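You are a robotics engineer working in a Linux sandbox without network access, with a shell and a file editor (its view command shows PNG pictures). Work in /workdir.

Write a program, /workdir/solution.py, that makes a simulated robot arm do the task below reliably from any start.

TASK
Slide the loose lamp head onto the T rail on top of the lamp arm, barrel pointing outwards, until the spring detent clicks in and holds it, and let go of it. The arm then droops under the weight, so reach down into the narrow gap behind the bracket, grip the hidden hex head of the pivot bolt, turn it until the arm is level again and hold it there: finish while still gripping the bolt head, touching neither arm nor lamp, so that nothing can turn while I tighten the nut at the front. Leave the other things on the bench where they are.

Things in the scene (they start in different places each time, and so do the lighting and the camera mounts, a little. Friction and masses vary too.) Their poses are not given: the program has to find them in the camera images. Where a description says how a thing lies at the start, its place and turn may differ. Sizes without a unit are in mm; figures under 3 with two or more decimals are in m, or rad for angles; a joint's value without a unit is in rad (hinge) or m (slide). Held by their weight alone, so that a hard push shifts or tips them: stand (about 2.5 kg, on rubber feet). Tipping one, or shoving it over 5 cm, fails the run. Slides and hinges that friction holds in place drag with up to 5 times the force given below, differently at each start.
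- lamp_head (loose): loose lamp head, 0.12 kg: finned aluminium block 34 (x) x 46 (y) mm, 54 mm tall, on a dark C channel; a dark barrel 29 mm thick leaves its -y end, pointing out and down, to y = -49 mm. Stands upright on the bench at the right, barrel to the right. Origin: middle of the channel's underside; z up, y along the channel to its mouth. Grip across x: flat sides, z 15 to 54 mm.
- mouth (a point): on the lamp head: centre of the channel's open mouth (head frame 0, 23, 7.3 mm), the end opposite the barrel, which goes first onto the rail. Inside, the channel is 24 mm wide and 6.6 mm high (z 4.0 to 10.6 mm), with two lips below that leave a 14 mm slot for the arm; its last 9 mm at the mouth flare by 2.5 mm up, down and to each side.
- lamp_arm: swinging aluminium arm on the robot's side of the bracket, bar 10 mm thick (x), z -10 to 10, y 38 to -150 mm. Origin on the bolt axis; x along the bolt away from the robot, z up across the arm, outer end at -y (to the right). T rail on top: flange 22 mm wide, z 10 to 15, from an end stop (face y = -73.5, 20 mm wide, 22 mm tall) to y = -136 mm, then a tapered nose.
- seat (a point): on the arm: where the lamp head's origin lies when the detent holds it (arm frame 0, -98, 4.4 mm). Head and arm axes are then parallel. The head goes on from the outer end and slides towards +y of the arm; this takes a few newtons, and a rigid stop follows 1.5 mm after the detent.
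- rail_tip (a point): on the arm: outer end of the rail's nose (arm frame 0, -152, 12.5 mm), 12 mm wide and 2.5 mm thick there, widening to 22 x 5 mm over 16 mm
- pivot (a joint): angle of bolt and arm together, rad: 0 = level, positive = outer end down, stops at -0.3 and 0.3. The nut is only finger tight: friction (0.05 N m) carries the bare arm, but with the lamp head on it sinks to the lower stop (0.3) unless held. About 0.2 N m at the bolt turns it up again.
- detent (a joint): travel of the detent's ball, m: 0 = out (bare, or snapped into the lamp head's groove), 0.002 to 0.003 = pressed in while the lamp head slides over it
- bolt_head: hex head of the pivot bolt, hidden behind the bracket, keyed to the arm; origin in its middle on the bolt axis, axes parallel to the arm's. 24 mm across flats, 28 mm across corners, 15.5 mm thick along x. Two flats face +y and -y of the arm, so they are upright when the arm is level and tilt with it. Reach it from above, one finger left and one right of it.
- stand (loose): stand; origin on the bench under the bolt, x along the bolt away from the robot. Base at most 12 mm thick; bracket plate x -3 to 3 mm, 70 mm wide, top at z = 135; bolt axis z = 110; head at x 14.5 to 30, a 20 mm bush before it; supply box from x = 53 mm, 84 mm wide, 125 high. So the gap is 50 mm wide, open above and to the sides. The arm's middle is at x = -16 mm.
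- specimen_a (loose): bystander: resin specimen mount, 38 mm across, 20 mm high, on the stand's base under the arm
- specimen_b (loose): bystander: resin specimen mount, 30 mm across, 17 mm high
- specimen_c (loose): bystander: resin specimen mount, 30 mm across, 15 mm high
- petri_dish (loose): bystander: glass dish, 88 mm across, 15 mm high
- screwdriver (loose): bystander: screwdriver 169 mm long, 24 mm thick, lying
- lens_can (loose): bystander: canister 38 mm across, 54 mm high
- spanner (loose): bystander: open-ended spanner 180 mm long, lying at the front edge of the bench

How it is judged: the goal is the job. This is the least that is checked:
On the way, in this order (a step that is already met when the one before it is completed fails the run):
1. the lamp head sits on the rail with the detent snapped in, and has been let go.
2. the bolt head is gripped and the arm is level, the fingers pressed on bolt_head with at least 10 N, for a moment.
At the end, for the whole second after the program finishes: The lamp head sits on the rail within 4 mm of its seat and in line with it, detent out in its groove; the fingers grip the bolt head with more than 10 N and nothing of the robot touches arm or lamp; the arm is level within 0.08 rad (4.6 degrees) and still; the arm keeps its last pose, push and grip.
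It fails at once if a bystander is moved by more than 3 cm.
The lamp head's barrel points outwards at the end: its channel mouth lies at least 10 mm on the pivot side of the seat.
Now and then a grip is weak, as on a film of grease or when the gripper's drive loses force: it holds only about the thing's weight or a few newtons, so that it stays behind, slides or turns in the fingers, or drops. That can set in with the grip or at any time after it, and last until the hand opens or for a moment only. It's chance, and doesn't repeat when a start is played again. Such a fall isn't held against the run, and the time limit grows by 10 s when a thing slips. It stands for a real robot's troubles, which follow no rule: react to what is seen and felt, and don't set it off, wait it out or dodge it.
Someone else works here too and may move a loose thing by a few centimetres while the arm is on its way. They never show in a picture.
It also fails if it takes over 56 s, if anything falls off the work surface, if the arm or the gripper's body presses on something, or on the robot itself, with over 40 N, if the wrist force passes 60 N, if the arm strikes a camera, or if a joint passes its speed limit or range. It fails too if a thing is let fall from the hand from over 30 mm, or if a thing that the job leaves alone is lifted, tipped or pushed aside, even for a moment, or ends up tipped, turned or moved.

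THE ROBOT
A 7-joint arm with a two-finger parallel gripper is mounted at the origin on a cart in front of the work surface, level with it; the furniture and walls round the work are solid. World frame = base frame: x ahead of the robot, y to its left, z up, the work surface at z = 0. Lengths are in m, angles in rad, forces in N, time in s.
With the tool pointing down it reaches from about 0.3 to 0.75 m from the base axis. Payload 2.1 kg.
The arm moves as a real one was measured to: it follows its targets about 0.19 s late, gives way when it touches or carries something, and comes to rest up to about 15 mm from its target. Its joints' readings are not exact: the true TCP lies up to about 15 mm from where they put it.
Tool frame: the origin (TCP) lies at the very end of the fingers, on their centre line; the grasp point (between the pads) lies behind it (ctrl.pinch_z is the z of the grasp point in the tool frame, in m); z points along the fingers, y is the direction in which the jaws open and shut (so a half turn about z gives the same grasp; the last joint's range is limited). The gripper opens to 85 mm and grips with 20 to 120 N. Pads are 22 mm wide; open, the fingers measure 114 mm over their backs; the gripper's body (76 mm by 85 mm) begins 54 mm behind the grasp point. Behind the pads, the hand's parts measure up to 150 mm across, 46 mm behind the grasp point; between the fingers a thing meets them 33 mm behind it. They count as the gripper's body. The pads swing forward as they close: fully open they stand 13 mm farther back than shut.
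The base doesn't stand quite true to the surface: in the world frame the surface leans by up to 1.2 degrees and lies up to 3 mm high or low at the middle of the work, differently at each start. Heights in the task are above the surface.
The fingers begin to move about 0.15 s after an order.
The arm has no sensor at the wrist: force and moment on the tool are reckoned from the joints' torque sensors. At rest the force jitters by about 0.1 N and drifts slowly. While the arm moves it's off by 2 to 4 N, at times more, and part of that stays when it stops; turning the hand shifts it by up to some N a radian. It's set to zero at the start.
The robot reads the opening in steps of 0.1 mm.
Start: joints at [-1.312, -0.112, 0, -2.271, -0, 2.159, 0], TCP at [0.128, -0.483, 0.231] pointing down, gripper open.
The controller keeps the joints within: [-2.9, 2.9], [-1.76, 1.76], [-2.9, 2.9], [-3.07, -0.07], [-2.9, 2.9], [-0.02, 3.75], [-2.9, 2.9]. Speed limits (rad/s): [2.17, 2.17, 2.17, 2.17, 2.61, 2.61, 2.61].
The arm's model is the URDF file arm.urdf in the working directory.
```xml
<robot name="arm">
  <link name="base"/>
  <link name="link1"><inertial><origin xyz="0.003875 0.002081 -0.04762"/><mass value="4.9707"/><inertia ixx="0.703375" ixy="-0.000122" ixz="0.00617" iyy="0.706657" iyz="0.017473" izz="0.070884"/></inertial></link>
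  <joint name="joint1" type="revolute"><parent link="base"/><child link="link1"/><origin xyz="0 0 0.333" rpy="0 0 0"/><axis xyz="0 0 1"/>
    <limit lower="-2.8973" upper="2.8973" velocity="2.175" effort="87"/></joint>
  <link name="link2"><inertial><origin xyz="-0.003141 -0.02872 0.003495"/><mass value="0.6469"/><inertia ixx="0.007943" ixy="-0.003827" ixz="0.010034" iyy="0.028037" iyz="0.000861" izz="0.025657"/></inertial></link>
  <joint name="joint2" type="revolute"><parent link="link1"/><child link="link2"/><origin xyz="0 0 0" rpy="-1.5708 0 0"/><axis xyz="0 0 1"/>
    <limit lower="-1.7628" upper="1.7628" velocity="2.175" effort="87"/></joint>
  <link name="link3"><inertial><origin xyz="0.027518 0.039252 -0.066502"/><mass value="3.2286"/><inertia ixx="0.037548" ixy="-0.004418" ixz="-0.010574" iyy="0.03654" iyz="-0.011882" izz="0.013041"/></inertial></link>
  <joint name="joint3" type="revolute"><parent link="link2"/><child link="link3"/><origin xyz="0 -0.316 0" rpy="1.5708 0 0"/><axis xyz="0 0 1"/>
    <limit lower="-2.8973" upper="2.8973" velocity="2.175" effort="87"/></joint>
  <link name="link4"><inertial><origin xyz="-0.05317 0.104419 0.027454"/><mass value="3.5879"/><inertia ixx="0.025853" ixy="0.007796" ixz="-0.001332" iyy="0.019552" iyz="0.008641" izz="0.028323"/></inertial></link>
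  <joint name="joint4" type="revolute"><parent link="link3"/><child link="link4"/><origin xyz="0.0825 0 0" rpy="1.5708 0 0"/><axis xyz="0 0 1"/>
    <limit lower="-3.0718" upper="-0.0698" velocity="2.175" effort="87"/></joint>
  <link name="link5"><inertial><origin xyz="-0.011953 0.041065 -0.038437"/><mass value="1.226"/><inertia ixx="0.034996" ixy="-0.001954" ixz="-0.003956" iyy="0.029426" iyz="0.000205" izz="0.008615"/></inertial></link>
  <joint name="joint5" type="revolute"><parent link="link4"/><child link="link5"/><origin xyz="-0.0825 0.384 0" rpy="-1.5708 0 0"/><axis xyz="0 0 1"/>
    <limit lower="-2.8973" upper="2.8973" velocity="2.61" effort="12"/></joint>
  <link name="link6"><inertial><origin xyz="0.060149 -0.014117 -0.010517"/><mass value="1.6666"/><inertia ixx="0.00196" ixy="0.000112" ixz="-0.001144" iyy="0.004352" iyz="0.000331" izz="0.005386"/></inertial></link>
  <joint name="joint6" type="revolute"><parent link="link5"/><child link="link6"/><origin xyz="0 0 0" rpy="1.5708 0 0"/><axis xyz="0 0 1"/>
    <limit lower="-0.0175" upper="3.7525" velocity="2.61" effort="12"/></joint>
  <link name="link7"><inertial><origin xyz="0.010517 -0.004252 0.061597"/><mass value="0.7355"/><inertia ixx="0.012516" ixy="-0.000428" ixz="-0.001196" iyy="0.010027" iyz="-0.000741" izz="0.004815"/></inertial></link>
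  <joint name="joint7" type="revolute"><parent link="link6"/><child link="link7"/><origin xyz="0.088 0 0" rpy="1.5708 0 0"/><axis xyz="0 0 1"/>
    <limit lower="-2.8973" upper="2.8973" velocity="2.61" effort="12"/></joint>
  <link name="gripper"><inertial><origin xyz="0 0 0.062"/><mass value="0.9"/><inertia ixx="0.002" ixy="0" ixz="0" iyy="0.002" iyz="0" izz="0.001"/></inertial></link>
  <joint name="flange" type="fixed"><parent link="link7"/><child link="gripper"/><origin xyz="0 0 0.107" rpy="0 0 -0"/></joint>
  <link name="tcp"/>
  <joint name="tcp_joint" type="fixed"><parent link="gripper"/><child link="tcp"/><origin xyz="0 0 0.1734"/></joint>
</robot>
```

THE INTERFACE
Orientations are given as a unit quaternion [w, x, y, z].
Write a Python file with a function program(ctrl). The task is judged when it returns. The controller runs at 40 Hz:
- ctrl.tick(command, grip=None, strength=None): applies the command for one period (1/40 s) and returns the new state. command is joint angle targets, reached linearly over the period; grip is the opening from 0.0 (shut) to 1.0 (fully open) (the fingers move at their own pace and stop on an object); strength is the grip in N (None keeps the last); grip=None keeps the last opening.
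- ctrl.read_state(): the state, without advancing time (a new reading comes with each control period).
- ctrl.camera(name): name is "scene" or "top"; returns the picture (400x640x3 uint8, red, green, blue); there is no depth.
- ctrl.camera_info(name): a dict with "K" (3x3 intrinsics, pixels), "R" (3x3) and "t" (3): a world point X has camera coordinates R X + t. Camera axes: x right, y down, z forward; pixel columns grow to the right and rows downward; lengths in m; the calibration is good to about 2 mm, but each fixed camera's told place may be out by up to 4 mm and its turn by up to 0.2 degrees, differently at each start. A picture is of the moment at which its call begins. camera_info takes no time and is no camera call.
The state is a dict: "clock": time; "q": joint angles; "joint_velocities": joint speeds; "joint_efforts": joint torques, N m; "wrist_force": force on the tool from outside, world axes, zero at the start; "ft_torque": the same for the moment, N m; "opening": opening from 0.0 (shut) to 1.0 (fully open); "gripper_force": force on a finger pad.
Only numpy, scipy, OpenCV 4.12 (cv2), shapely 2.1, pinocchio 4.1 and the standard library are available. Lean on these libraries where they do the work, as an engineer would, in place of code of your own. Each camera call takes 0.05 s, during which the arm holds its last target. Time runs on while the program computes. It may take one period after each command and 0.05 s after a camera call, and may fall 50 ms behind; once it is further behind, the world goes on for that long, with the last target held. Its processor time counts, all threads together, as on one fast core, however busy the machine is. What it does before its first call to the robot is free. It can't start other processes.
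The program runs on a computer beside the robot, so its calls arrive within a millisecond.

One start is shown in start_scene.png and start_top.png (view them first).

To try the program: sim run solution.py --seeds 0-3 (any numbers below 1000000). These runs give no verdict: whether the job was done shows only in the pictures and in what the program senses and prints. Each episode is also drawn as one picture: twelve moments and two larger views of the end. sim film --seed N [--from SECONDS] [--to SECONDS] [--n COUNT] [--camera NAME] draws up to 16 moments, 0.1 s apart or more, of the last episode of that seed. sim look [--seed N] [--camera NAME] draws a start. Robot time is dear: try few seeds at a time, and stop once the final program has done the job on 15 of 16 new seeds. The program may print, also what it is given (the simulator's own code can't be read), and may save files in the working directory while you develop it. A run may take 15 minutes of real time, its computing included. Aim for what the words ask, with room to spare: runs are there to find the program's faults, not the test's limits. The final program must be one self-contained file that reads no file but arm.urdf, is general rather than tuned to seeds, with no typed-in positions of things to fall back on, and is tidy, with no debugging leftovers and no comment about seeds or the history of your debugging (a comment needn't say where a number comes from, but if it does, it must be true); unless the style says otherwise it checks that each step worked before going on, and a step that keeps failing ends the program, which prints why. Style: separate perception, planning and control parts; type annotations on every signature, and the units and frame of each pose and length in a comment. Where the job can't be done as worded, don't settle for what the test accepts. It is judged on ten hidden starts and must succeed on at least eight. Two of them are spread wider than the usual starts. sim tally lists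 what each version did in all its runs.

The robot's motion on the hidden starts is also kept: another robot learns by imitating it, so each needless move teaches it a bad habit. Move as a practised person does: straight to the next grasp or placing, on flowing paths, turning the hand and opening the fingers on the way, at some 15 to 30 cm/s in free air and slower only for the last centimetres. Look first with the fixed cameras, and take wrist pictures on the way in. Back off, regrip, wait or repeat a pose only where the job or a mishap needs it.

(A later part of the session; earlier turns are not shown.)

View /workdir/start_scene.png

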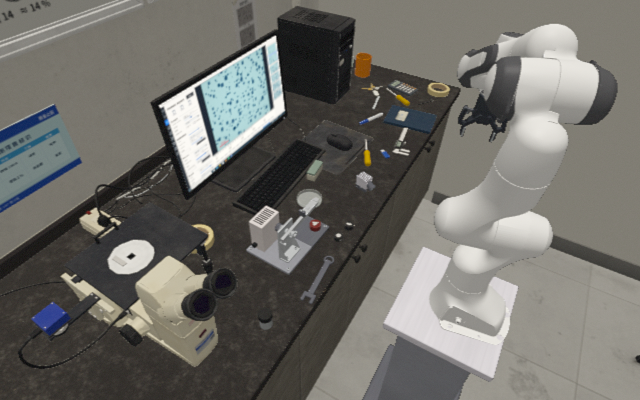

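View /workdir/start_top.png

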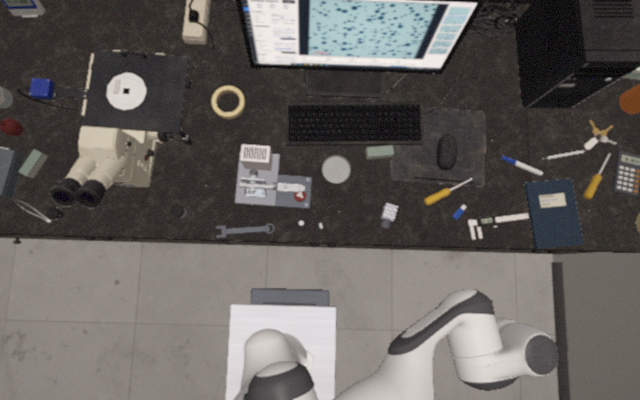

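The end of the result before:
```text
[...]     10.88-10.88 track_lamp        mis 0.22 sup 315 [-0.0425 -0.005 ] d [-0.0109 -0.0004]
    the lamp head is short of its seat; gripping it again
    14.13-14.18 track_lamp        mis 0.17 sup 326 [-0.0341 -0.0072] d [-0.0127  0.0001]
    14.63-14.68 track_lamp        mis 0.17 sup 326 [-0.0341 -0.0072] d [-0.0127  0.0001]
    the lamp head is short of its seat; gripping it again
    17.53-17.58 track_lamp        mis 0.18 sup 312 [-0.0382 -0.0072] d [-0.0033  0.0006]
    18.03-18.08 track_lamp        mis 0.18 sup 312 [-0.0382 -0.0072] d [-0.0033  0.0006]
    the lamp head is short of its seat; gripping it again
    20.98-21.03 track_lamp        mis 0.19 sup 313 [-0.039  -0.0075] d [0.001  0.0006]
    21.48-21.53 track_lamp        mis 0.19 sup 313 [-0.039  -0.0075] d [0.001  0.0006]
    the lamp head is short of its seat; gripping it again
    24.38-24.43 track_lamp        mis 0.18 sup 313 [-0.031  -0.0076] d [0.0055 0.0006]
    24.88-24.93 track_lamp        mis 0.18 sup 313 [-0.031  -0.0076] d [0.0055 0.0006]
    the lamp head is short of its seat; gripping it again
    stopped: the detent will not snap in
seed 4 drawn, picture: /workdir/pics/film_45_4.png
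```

```bash
cd /workdir && ls -la . dev && cat dev/inject.json; wc -l solution.py && sed -n 1,420p solution.py
```

```bash
cd /workdir && sed -n 420,860p solution.py
```

```bash
cd /workdir && sed -n 860,1400p solution.py
```

```text
.:
total 900
drwxr-xr-x  5 agent agent   4096 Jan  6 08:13 .
drwxr-xr-x 23 root  root    4096 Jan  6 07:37 ..
-rw-r--r--  1 agent agent   3563 Jan  1  1970 arm.urdf
drwxr-xr-x  2 agent agent   4096 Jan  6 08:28 data
drwxr-xr-x  2 agent agent   4096 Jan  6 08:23 dev
drwxr-xr-x  2 agent agent   4096 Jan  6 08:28 pics
-rw-r--r--  1 agent agent  77333 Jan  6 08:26 solution.py
-rw-r--r--  1 agent agent 396296 Jan  1  1970 start_scene.png
-rw-r--r--  1 agent agent 420381 Jan  1  1970 start_top.png

dev:
total 180
drwxr-xr-x 2 agent agent  4096 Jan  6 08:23 .
drwxr-xr-x 5 agent agent  4096 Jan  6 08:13 ..
-rw-r--r-- 1 agent agent  1419 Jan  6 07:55 an.py
-rw-r--r-- 1 agent agent   890 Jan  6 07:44 an1.py
-rw-r--r-- 1 agent agent  2149 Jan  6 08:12 caps.py
-rw-r--r-- 1 agent agent   256 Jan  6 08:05 ed.py
-rw-r--r-- 1 agent agent  2257 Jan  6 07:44 exp1.py
-rw-r--r-- 1 agent agent  3348 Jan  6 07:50 fithand.py
-rw-r--r-- 1 agent agent  3054 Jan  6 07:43 fithead.py
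-rw-r--r-- 1 agent agent  3609 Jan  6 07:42 fitstand.py
-rw-r--r-- 1 agent agent   306 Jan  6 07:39 grab.py
-rw-r--r-- 1 agent agent  2655 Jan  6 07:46 id.py
-rw-r--r-- 1 agent agent    52 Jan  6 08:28 inject.json
-rw-r--r-- 1 agent agent   726 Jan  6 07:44 kin.txt
-rw-r--r-- 1 agent agent   869 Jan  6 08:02 micro.py
-rw-r--r-- 1 agent agent   675 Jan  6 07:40 mont.py
-rw-r--r-- 1 agent agent  1042 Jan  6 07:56 off.py
-rw-r--r-- 1 agent agent   971 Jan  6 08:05 plan.py
-rw-r--r-- 1 agent agent   668 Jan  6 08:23 plan2.py
-rw-r--r-- 1 agent agent   982 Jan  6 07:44 plot.py
-rw-r--r-- 1 agent agent   967 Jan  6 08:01 push.py
-rwxr-xr-x 1 agent agent   257 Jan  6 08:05 r.sh
-rw-r--r-- 1 agent agent  4408 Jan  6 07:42 rc.py
-rw-r--r-- 1 agent agent  2069 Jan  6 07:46 sur.py
-rw-r--r-- 1 agent agent  2359 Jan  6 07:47 tune.py
-rw-r--r-- 1 agent agent 51651 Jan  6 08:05 v1.py
-rw-r--r-- 1 agent agent  2124 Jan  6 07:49 vis.py
-rw-r--r-- 1 agent agent   776 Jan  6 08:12 vis2.py
-rw-r--r-- 1 agent agent  4610 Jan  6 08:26 wrap.py
-rw-r--r-- 1 agent agent   965 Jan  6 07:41 z.py
-rw-r--r-- 1 agent agent   735 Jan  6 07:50 z2.py
{"at":"push_home","offset":[0,0,-0.009],"settle":1}
1506 solution.py
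"""Slide the lamp head onto its rail, then level the lamp arm by its bolt and hold it.

Perception  fits drawn models of the stand, lamp head and fingers to both fixed cameras. Seeing
            the hand and its target in the same pictures cancels camera and joint-reading errors.
Planning    chooses grips and builds paths from overlapping smooth strokes.
Control     makes the soft, sticky arm follow those paths.
Job         strings the steps together, checks each one and recovers from mishaps.

Units are m, rad, s and N unless a comment says mm or px. A pose is a 4x4 matrix. "World" is the
base frame as the cameras see it, "robot" is the base frame as the joint readings give it. The
hand frame is the tool frame moved back to the grasp point.
"""
from __future__ import annotations

import time
from collections import deque
from collections.abc import Callable, Iterator, Sequence
from contextlib import contextmanager
from dataclasses import dataclass, replace
from typing import Any

import cv2
import numpy as np
import pinocchio as pin
from scipy.linalg import block_diag

cv2.setNumThreads(1)

Array = np.ndarray
Numbers = Sequence[float] | Array
X_AXIS, Y_AXIS, Z_AXIS = np.eye(3)

JAW_SPAN = 0.085                          # m, fully open
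HEAD_WIDTH = 0.034                        # m, across the lamp head's flat sides
HEAD_HEIGHT = 0.054                       # m
BOLT_WIDTH = 0.024                        # m, across the bolt head's flats
PIVOT_STOP = 0.3                          # rad, the lamp arm's travel each way
ARM_ORIGIN = (-0.016, 0.0, 0.110)         # m, stand frame
SEAT = np.array([0.0, -0.098, 0.0044])    # m, arm frame: the seated lamp head's origin
ENTRY_Y = -0.175                          # m, arm frame: that origin when mouth meets rail tip


class Failure(Exception):
    """The job cannot go on; the message says why."""


class Mishap(Exception):
    """A step went wrong but may be tried again; the message says how."""


def pose(position: Numbers = (0, 0, 0), turn: Numbers = (0, 0, 0)) -> Array:
    """Pose from a position (m) and a rotation vector (rad), in the caller's frame."""
    result = np.eye(4)
    result[:3, :3] = pin.exp3(np.asarray(turn, float))
    result[:3, 3] = position
    return result


def local(frame: Array, point: Array) -> Array:
    """A point (m, in the pose's parent frame) expressed in the pose's own frame."""
    return (point - frame[:3, 3]) @ frame[:3, :3]


def unit(vector: Array) -> Array:
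    """The vector's direction."""
    return vector / np.linalg.norm(vector, axis=-1, keepdims=True)


def variances(*deviations: float) -> Array:
    """Covariance of independent unknowns with these standard deviations."""
    return np.diag(np.square(deviations))


def upright(place: Numbers, lean: Numbers) -> Array:
    """World pose of a thing at (x, y, z, yaw) on a bench that leans by `lean` about x and y."""
    return pose(place[:3], (*lean, 0)) @ pose(turn=Z_AXIS * place[3])


def arm_frame(stand: Array, pivot: float) -> Array:
    """World pose of the lamp arm, from the stand's world pose and the pivot angle (rad)."""
    return stand @ pose(ARM_ORIGIN, X_AXIS * pivot)


def grip_frame(hold: Numbers, side: int) -> Array:
    """Hand pose in the lamp head's frame.

    `hold` is the grasp point's y and z (m) and the hand's tilt towards the barrel (rad).
    `side` (+1 or -1) picks one of the two grips that lie half a turn apart.
    """
    return (pose((0, hold[0], hold[1]), X_AXIS * hold[2])
            @ pose(turn=Z_AXIS * side * np.pi / 2) @ pose(turn=X_AXIS * np.pi))


# The ways the lamp head can lie: its pose (m) in a level frame on the bench under its middle.
RESTS = {
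    "upright": pose(),
    "on its mouth": pose((0, -0.03, 0.023), -X_AXIS * np.pi / 2),
    "on its fins": pose((0, 0, 0.054), Y_AXIS * np.pi),
    "on its +x side": pose((-0.03, 0, 0.017), Y_AXIS * np.pi / 2),
    "on its -x side": pose((0.03, 0, 0.017), -Y_AXIS * np.pi / 2)}


# ======================================================================================
# Perception: models
# ======================================================================================

@dataclass(frozen=True, eq=False)
class Model:
    """Convex solids, painted in the order of their faces. Lengths in m, in its own frame."""
    points: Array
    faces: list[Array]      # indices into points
    planes: Array           # per face: outward normal and offset
    greys: Array            # per face: usual grey level


@dataclass(frozen=True)
class Part:
    """A model at a world pose. Fits compare pixels on and round the subject parts only."""
    model: Model
    frame: Array
    subject: bool = False


def loft(first: Any, second: Any, grey: float) -> Model:
    """Convex solid between two matching rings of points (mm, model frame)."""
    points, n = np.vstack([first, second]) / 1000, len(first)
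    faces = [np.arange(n), np.arange(n, 2 * n)]
    faces += [np.array([i, (i + 1) % n, n + (i + 1) % n, n + i]) for i in range(n)]
    corners = points[np.array([face[:3] for face in faces])]
    normals = np.cross(corners[:, 1] - corners[:, 0], corners[:, 2] - corners[:, 0])
    normals *= np.sign(np.sum(normals * (corners[:, 0] - points.mean(0)), 1, keepdims=True))
    normals = unit(normals)
    planes = np.c_[normals, np.sum(normals * corners[:, 0], 1)]
    return Model(points, faces, planes, grey * (0.9 + 0.25 * np.abs(normals[:, 2])))


def prism(x: Numbers, outline: Any, grey: float) -> Model:
    """A (y, z) outline drawn out over an x range (mm, model frame)."""
    return loft(*([(end, *corner) for corner in outline] for end in x), grey)


def box(x: Numbers, y: Numbers, z: Numbers, grey: float) -> Model:
    """Box over three ranges (mm, model frame)."""
    return prism(x, [(y[0], z[0]), (y[1], z[0]), (y[1], z[1]), (y[0], z[1])], grey)


def ring(radius: float, corners: int) -> Array:
    """Regular polygon round the origin, in the radius's unit, with a corner on the second axis."""
    angles = np.arange(corners) * 2 * np.pi / corners
    return radius * np.c_[np.sin(angles), np.cos(angles)]


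def join(*models: Model) -> Model:
    """One model that paints the given ones in turn."""
    starts = np.cumsum([0] + [len(model.points) for model in models])
    return Model(np.vstack([model.points for model in models]),
                 [face + start for model, start in zip(models, starts) for face in model.faces],
                 np.vstack([model.planes for model in models]),
                 np.concatenate([model.greys for model in models]))


# Stand frame and arm frame, mm. Sizes that the task does not give were measured in pictures.
BASE = join(box((-56, 44), (-170, -62), (0, 8), 90), box((-56, 109), (-63, 63), (0, 11), 140),
            box((53, 103), (-42, 42), (11, 125), 175), box((62, 95), (-33, 33), (124.9, 125), 140))
BRACKET = join(box((-3, 3), (-35, 35), (11, 135), 140), box((-33, -3), (-27, 27), (11, 19), 180))
BOLT = join(prism((30.5, 46), ring(13.9, 6), 90), prism((19, 30.5), ring(10, 8), 160))
LAMP_ARM = join(
    prism((5, 13), ring(10, 8), 160), box((-5, 5), (-150, 38), (-10, 10), 165),
    loft([(-11, -136, 10), (11, -136, 10), (11, -136, 15), (-11, -136, 15)],
         [(-6, -152, 11.3), (6, -152, 11.3), (6, -152, 13.7), (-6, -152, 13.7)], 185),
    box((-11, 11), (-136, -73.5), (10, 15), 185), prism((-19, -5), ring(13, 6), 160))
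END_STOP = box((-10, 10), (-73.5, -65), (11, 32), 80)

# Lamp head frame, mm.
BARREL = loft([(x, -23, 33 + 1.1 * z) for x, z in ring(14, 8)],
              [(x, -44 - 0.42 * z, 23.5 + 0.91 * z) for x, z in ring(14, 8)], 80)
CHANNEL = box((-17, 17), (-23, 23), (0, 15), 60)
BLOCK = box((-17.5, 17.5), (-23, 23), (15, 53.5), 150)
MOUTH_END = join(box((-17, -9), (22.9, 23), (0, 13), 85), box((9, 17), (22.9, 23), (0, 13), 85),
                 box((-12, 12), (23, 26), (26, 41), 60))


def hand_models(gap: float) -> tuple[Model, list[Model], list[Model], list[Model]]:
    """The hand at an opening (m), in the hand frame: its body, then pads, fingers and links,
    each as [-y side, +y side]."""
    def link(start: Array, end: Array, half: float) -> list[Array]:
        along = unit(end - start) * half
        across = np.array([-along[1], along[0]])
        start, end = start - 0.7 * along, end + 0.7 * along
        return [start - across, end - across, end + across, start + across]

    face = gap * 500                                  # all in mm, as (y, z)
    swing = np.arccos((face - 5.7) / 57.5)
    root, crank_root = np.array([13.2, -83.0]), np.array([30.6, -89.0])
    knuckle = root + 57.5 * np.array([np.cos(swing), np.sin(swing)])
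    heel = knuckle + (18, -6.5)
    crank = crank_root + 31.7 * np.array([np.cos(swing - 0.99), np.sin(swing - 0.99)])
    tip = knuckle[1] + 44.5
    pad = [(face, tip - 37), (face + 7.5, tip - 37), (face + 7.5, tip), (face, tip)]
    finger = [(face + 7.5, tip - 9), (face + 12, tip - 13), heel + (6, 0), heel - (0, 6),
              (face + 7.5, knuckle[1] - 5)]
    pads, fingers, links = [], [], []
    for flip in (np.array([-1, 1]), np.array([1, 1])):
        pads.append(prism((-11, 11), pad * flip, 130))
        pads[-1].greys[[3, 5]] = 38                   # gripping face and back are black
        fingers.append(prism((-8, 8), finger * flip, 38))
        links.append(join(prism((-17, 17), link(root, knuckle, 5) * flip, 38),
                          prism((-14, 14), link(crank, heel, 6) * flip, 38)))
    body = join(box((-33, 33), (-30, 30), (-103, -76), 38),
                loft(*([(*corner, z) for corner in ring(38, 8)] for z in (-155, -103)), 38))
    return body, pads, fingers, links


def stand_parts(stand: Array, pivot: float, subject: bool = False) -> list[Part]:
    """Stand (world pose) and lamp arm, far to near for cameras on the robot's side."""
    arm = arm_frame(stand, pivot)
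    return [Part(BASE, stand, subject), Part(BOLT, arm, subject),
            Part(BRACKET, stand, subject), Part(LAMP_ARM, arm, subject), Part(END_STOP, arm, subject)]


def together(stand: list[Part], others: list[Part], eye: Array) -> list[Part]:
    """The stand's parts and others on or above it, far to near from `eye` (m, world)."""
    stop_in_front = local(stand[-1].frame, eye)[1] > 0
    return stand[:-1] + others + stand[-1:] if stop_in_front else stand + others


def head_parts(head: Array, eye: Array, subject: bool = True) -> list[Part]:
    """The lamp head (world pose), far to near from `eye` (m, world)."""
    _, along, above = local(head, eye)
    middle = [CHANNEL, BLOCK] if above > 0 else [BLOCK, CHANNEL]
    models = [BARREL, *middle, MOUTH_END] if along > 0 else [MOUTH_END, *middle, BARREL]
    return [Part(model, head, subject) for model in models]


def hand_parts(picture: Picture, offset: Array, between: list[Part], subject: bool) -> list[Part]:
    """The hand, moved by `offset` (m, robot to world), round what lies between its fingers."""
    hand = pose(offset) @ picture.hand
    body, pads, fingers, links = picture.hand_models
    far, near = (0, 1) if local(hand, picture.eye)[1] > 0 else (1, 0)
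    return [Part(fingers[far], hand), Part(pads[far], hand, subject), *between,
            Part(pads[near], hand, subject), Part(fingers[near], hand),
            Part(links[far], hand), Part(body, hand), Part(links[near], hand)]


# ======================================================================================
# Perception: drawing and fitting
# ======================================================================================

FINE = 5                                        # drawn samples per pixel, each way
LENS_BLUR = {"top": 0.6, "scene": 0.3}          # px
OUTLIER = 20.0                                  # grey levels at which a pixel counts half
PIXEL_NOISE = 25.0                              # grey levels, model errors included
SURE_FIT, FAIR_FIT = 0.15, 0.26                 # misfits: needs no second opinion; acceptable

Window = tuple[slice, slice]                    # rows and columns of a picture


@dataclass(frozen=True)
class Picture:
    """A grey picture, with the camera and the robot as they were when it was taken."""
    camera: str
    grey: Array
    bare: Array             # the same view without the stand and the lamp head
    clear: Array            # 1 where the robot's arm does not block the view
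    intrinsics: Array       # px
    view: Array             # world to camera, 3x4, m
    hand: Array             # robot frame
    hand_models: tuple[Model, list[Model], list[Model], list[Model]]

    @property
    def eye(self) -> Array:
        """The camera's place (m, world)."""
        return -self.view[:, 3] @ self.view[:, :3]

    def project(self, points: Array, frame: Array = np.eye(4)) -> Array:
        """Pixels (column, row) of points (m) given in `frame` (a world pose)."""
        matrix = self.intrinsics @ self.view @ frame
        rays = points @ matrix[:, :3].T + matrix[:, 3]
        return rays[..., :2] / rays[..., 2:]

    def point_at(self, pixel: Array, height: float) -> Array:
        """The point (m, world) that shows at a pixel and lies at the given world z."""
        ray = np.linalg.solve(self.intrinsics, np.r_[pixel, 1]) @ self.view[:, :3]
        return self.eye + ray * (height - self.eye[2]) / ray[2]

    def nudged(self, nudge: Array) -> Picture:
        """With the scene camera moved along its x and y (m), to agree with the top camera."""
        if self.camera == "top":
            return self
        return replace(self, view=self.view + np.outer(np.r_[nudge, 0], [0, 0, 0, 1]))

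    def window(self, parts: list[Part], margin: int) -> Window:
        """The pixels that the subject parts span, with a margin (px)."""
        pixels = np.vstack([self.project(p.model.points, p.frame) for p in parts if p.subject])
        size = np.array(self.grey.shape[::-1])
        low = np.clip(pixels.min(0).astype(int) - margin, 0, size - 2)
        high = np.clip(pixels.max(0).astype(int) + margin + 2, low + 2, size)
        return slice(low[1], high[1]), slice(low[0], high[0])


# What is to be seen for given values of the unknowns: the picture to draw in, and its parts.
Scene = Callable[[Array, Picture], tuple[Picture, list[Part]]]


def enlarge(image: Array) -> Array:
    """An 8-bit canvas to draw on, FINE times the image's size."""
    return cv2.resize(image.astype(np.uint8), None, fx=FINE, fy=FINE,
                      interpolation=cv2.INTER_NEAREST)


def soften(image: Array, blur: float) -> Array:
    """Gaussian blur (px)."""
    size = 2 * int(2 * blur + 0.8) + 1
    return cv2.GaussianBlur(image.astype(np.float32, copy=False), (size, size), blur)


def shrink(canvas: Array, blur: float) -> Array:
    """A canvas as a camera with this blur (px) would show it."""
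    size = canvas.shape[1] // FINE, canvas.shape[0] // FINE
    return soften(cv2.resize(canvas, size, interpolation=cv2.INTER_AREA), blur)


def paint(canvas: Array, picture: Picture, window: Window, parts: list[Part],
          values: dict[Model, Array] | None = None) -> Array:
    """Fill the faces turned to the camera with their values (by default their usual greys)."""
    corner, eye = np.array([window[1].start, window[0].start]), picture.eye
    for part in parts:
        model = part.model
        pixels = (picture.project(model.points, part.frame) - corner + 0.5) * FINE - 0.5
        pixels = np.rint(pixels * 16).astype(np.int32)
        fills = (values[model] if values else model.greys).tolist()
        facing = model.planes[:, :3] @ local(part.frame, eye) > model.planes[:, 3]
        for face in np.flatnonzero(facing):
            cv2.fillConvexPoly(canvas, pixels[model.faces[face]], fills[face], cv2.LINE_8, 4)
    return canvas


def erase(image: Array, picture: Picture, parts: list[Part], margin: int) -> Array:
    """The image with the parts and a margin (px) painted out by what surrounds them."""
    window = picture.window(parts, margin + 4)
    cover = np.uint8(shrink(paint(enlarge(0 * image[window]), picture, window, parts), 0.3) > 5)
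    cover = cv2.dilate(cover, cv2.getStructuringElement(cv2.MORPH_ELLIPSE, (2 * margin + 1,) * 2))
    result = image.copy()
    result[window] = cv2.inpaint(image[window].astype(np.uint8), cover, 2, cv2.INPAINT_TELEA)
    return result


@dataclass(frozen=True)
class Fit:
    """Fitted unknowns."""
    values: Array
    spread: Array           # their covariance
    misfit: float           # share of the compared pixels that the model does not explain
    support: float          # pixels that are explained with the subject but not without it

    def good(self, limit: float = FAIR_FIT) -> bool:
        """Whether enough of the thing was seen, and looked as it should."""
        return self.support > 15 and self.misfit < limit


def agreement(errors: Array) -> Array:
    """How far pixels with these errors (grey levels) count as explained, from 0 to 1."""
    return np.float32(1 / (1 + (errors / OUTLIER) ** 2))


def compare(original: Picture, scene: Scene, values: Array, steps: Array,
            blur: float) -> tuple[Array, Array, Array]:
    """Gauss-Newton terms of one picture, and its compared, unexplained and supporting pixels.

    The light is not known, so each face takes the grey that suits the picture best, within
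    limits. `steps` are the unknowns' difference steps; `blur` (px) widens the basin.
    """
    picture, parts = scene(values, original)
    window = picture.window(parts, int(3 + 2 * blur))
    seen, bare = soften(picture.grey[window], blur), soften(picture.bare[window], blur)
    drawn_blur = float(np.hypot(blur, LENS_BLUR[picture.camera]))
    rows, columns = seen.shape

    starts = np.cumsum([1] + [len(part.model.faces) for part in parts])
    numbers = {part.model: np.arange(a, b) for part, a, b in zip(parts, starts, starts[1:])}
    labels = paint(np.zeros((rows * FINE, columns * FINE), np.uint16), picture, window, parts, numbers)
    greys = np.concatenate([[0], *(part.model.greys for part in parts)])
    subject = np.concatenate([[0], *([part.subject] * len(part.model.faces) for part in parts)])
    shown = np.bincount(labels.ravel(), minlength=len(greys)) > 0
    shown[0] = True
    cell = np.arange(rows * FINE)[:, None] // FINE * columns + np.arange(columns * FINE) // FINE
    shares = np.bincount((cell * shown.sum() + (np.cumsum(shown) - 1)[labels]).ravel(),
                         minlength=seen.size * shown.sum()).reshape(rows, columns, -1)
    shares = soften(shares, drawn_blur).reshape(rows, columns, -1) / FINE ** 2
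    near = cv2.dilate(np.uint8(shares @ subject[shown] > 0.1), np.ones((3, 3), np.uint8))
    used = near & picture.clear[window] > 0
    if used.sum() < 25:
        return np.zeros((len(values), len(values))), np.zeros(len(values)), np.zeros(3)

    faces, usual = shares[used][:, 1:], greys[shown][1:]
    target = seen[used] - shares[used][:, 0] * bare[used]
    weights, trust = np.ones(len(target), np.float32), 0.3 * (blur / 0.6) ** 3
    for _ in range(3):
        weighted = faces.T * weights
        normal = weighted @ faces + trust * np.eye(len(usual))
        lit = np.linalg.solve(normal, weighted @ target + trust * usual)
        lit = np.clip(lit, 0.55 * usual, np.minimum(1.5 * usual + 15, 255))
        errors = target - faces @ lit
        weights = agreement(errors)
    greys[np.flatnonzero(shown)[1:]] = lit
    fills, backdrop = {model: greys[ids] for model, ids in numbers.items()}, enlarge(bare)

    def drawn(view: Picture, chosen: list[Part]) -> Array:
        return shrink(paint(backdrop.copy(), view, window, chosen, fills), drawn_blur)[used]

    slopes = np.column_stack([
        (drawn(*scene(values + step, original)) - drawn(*scene(values - step, original))) / (2 * step.sum())
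        for step in np.diag(steps * max(1.0, blur))])
    free = slopes - faces @ np.linalg.solve(normal, weighted @ slopes)      # not mimicked by the greys
    weighted = free.T * weights * 0.6 / blur / PIXEL_NOISE ** 2
    without = agreement(seen[used] - drawn(picture, [part for part in parts if not part.subject]))
    return weighted @ slopes, weighted @ errors, np.array(
        [len(weights), np.sum(1 - weights), np.sum(weights - without)])
```

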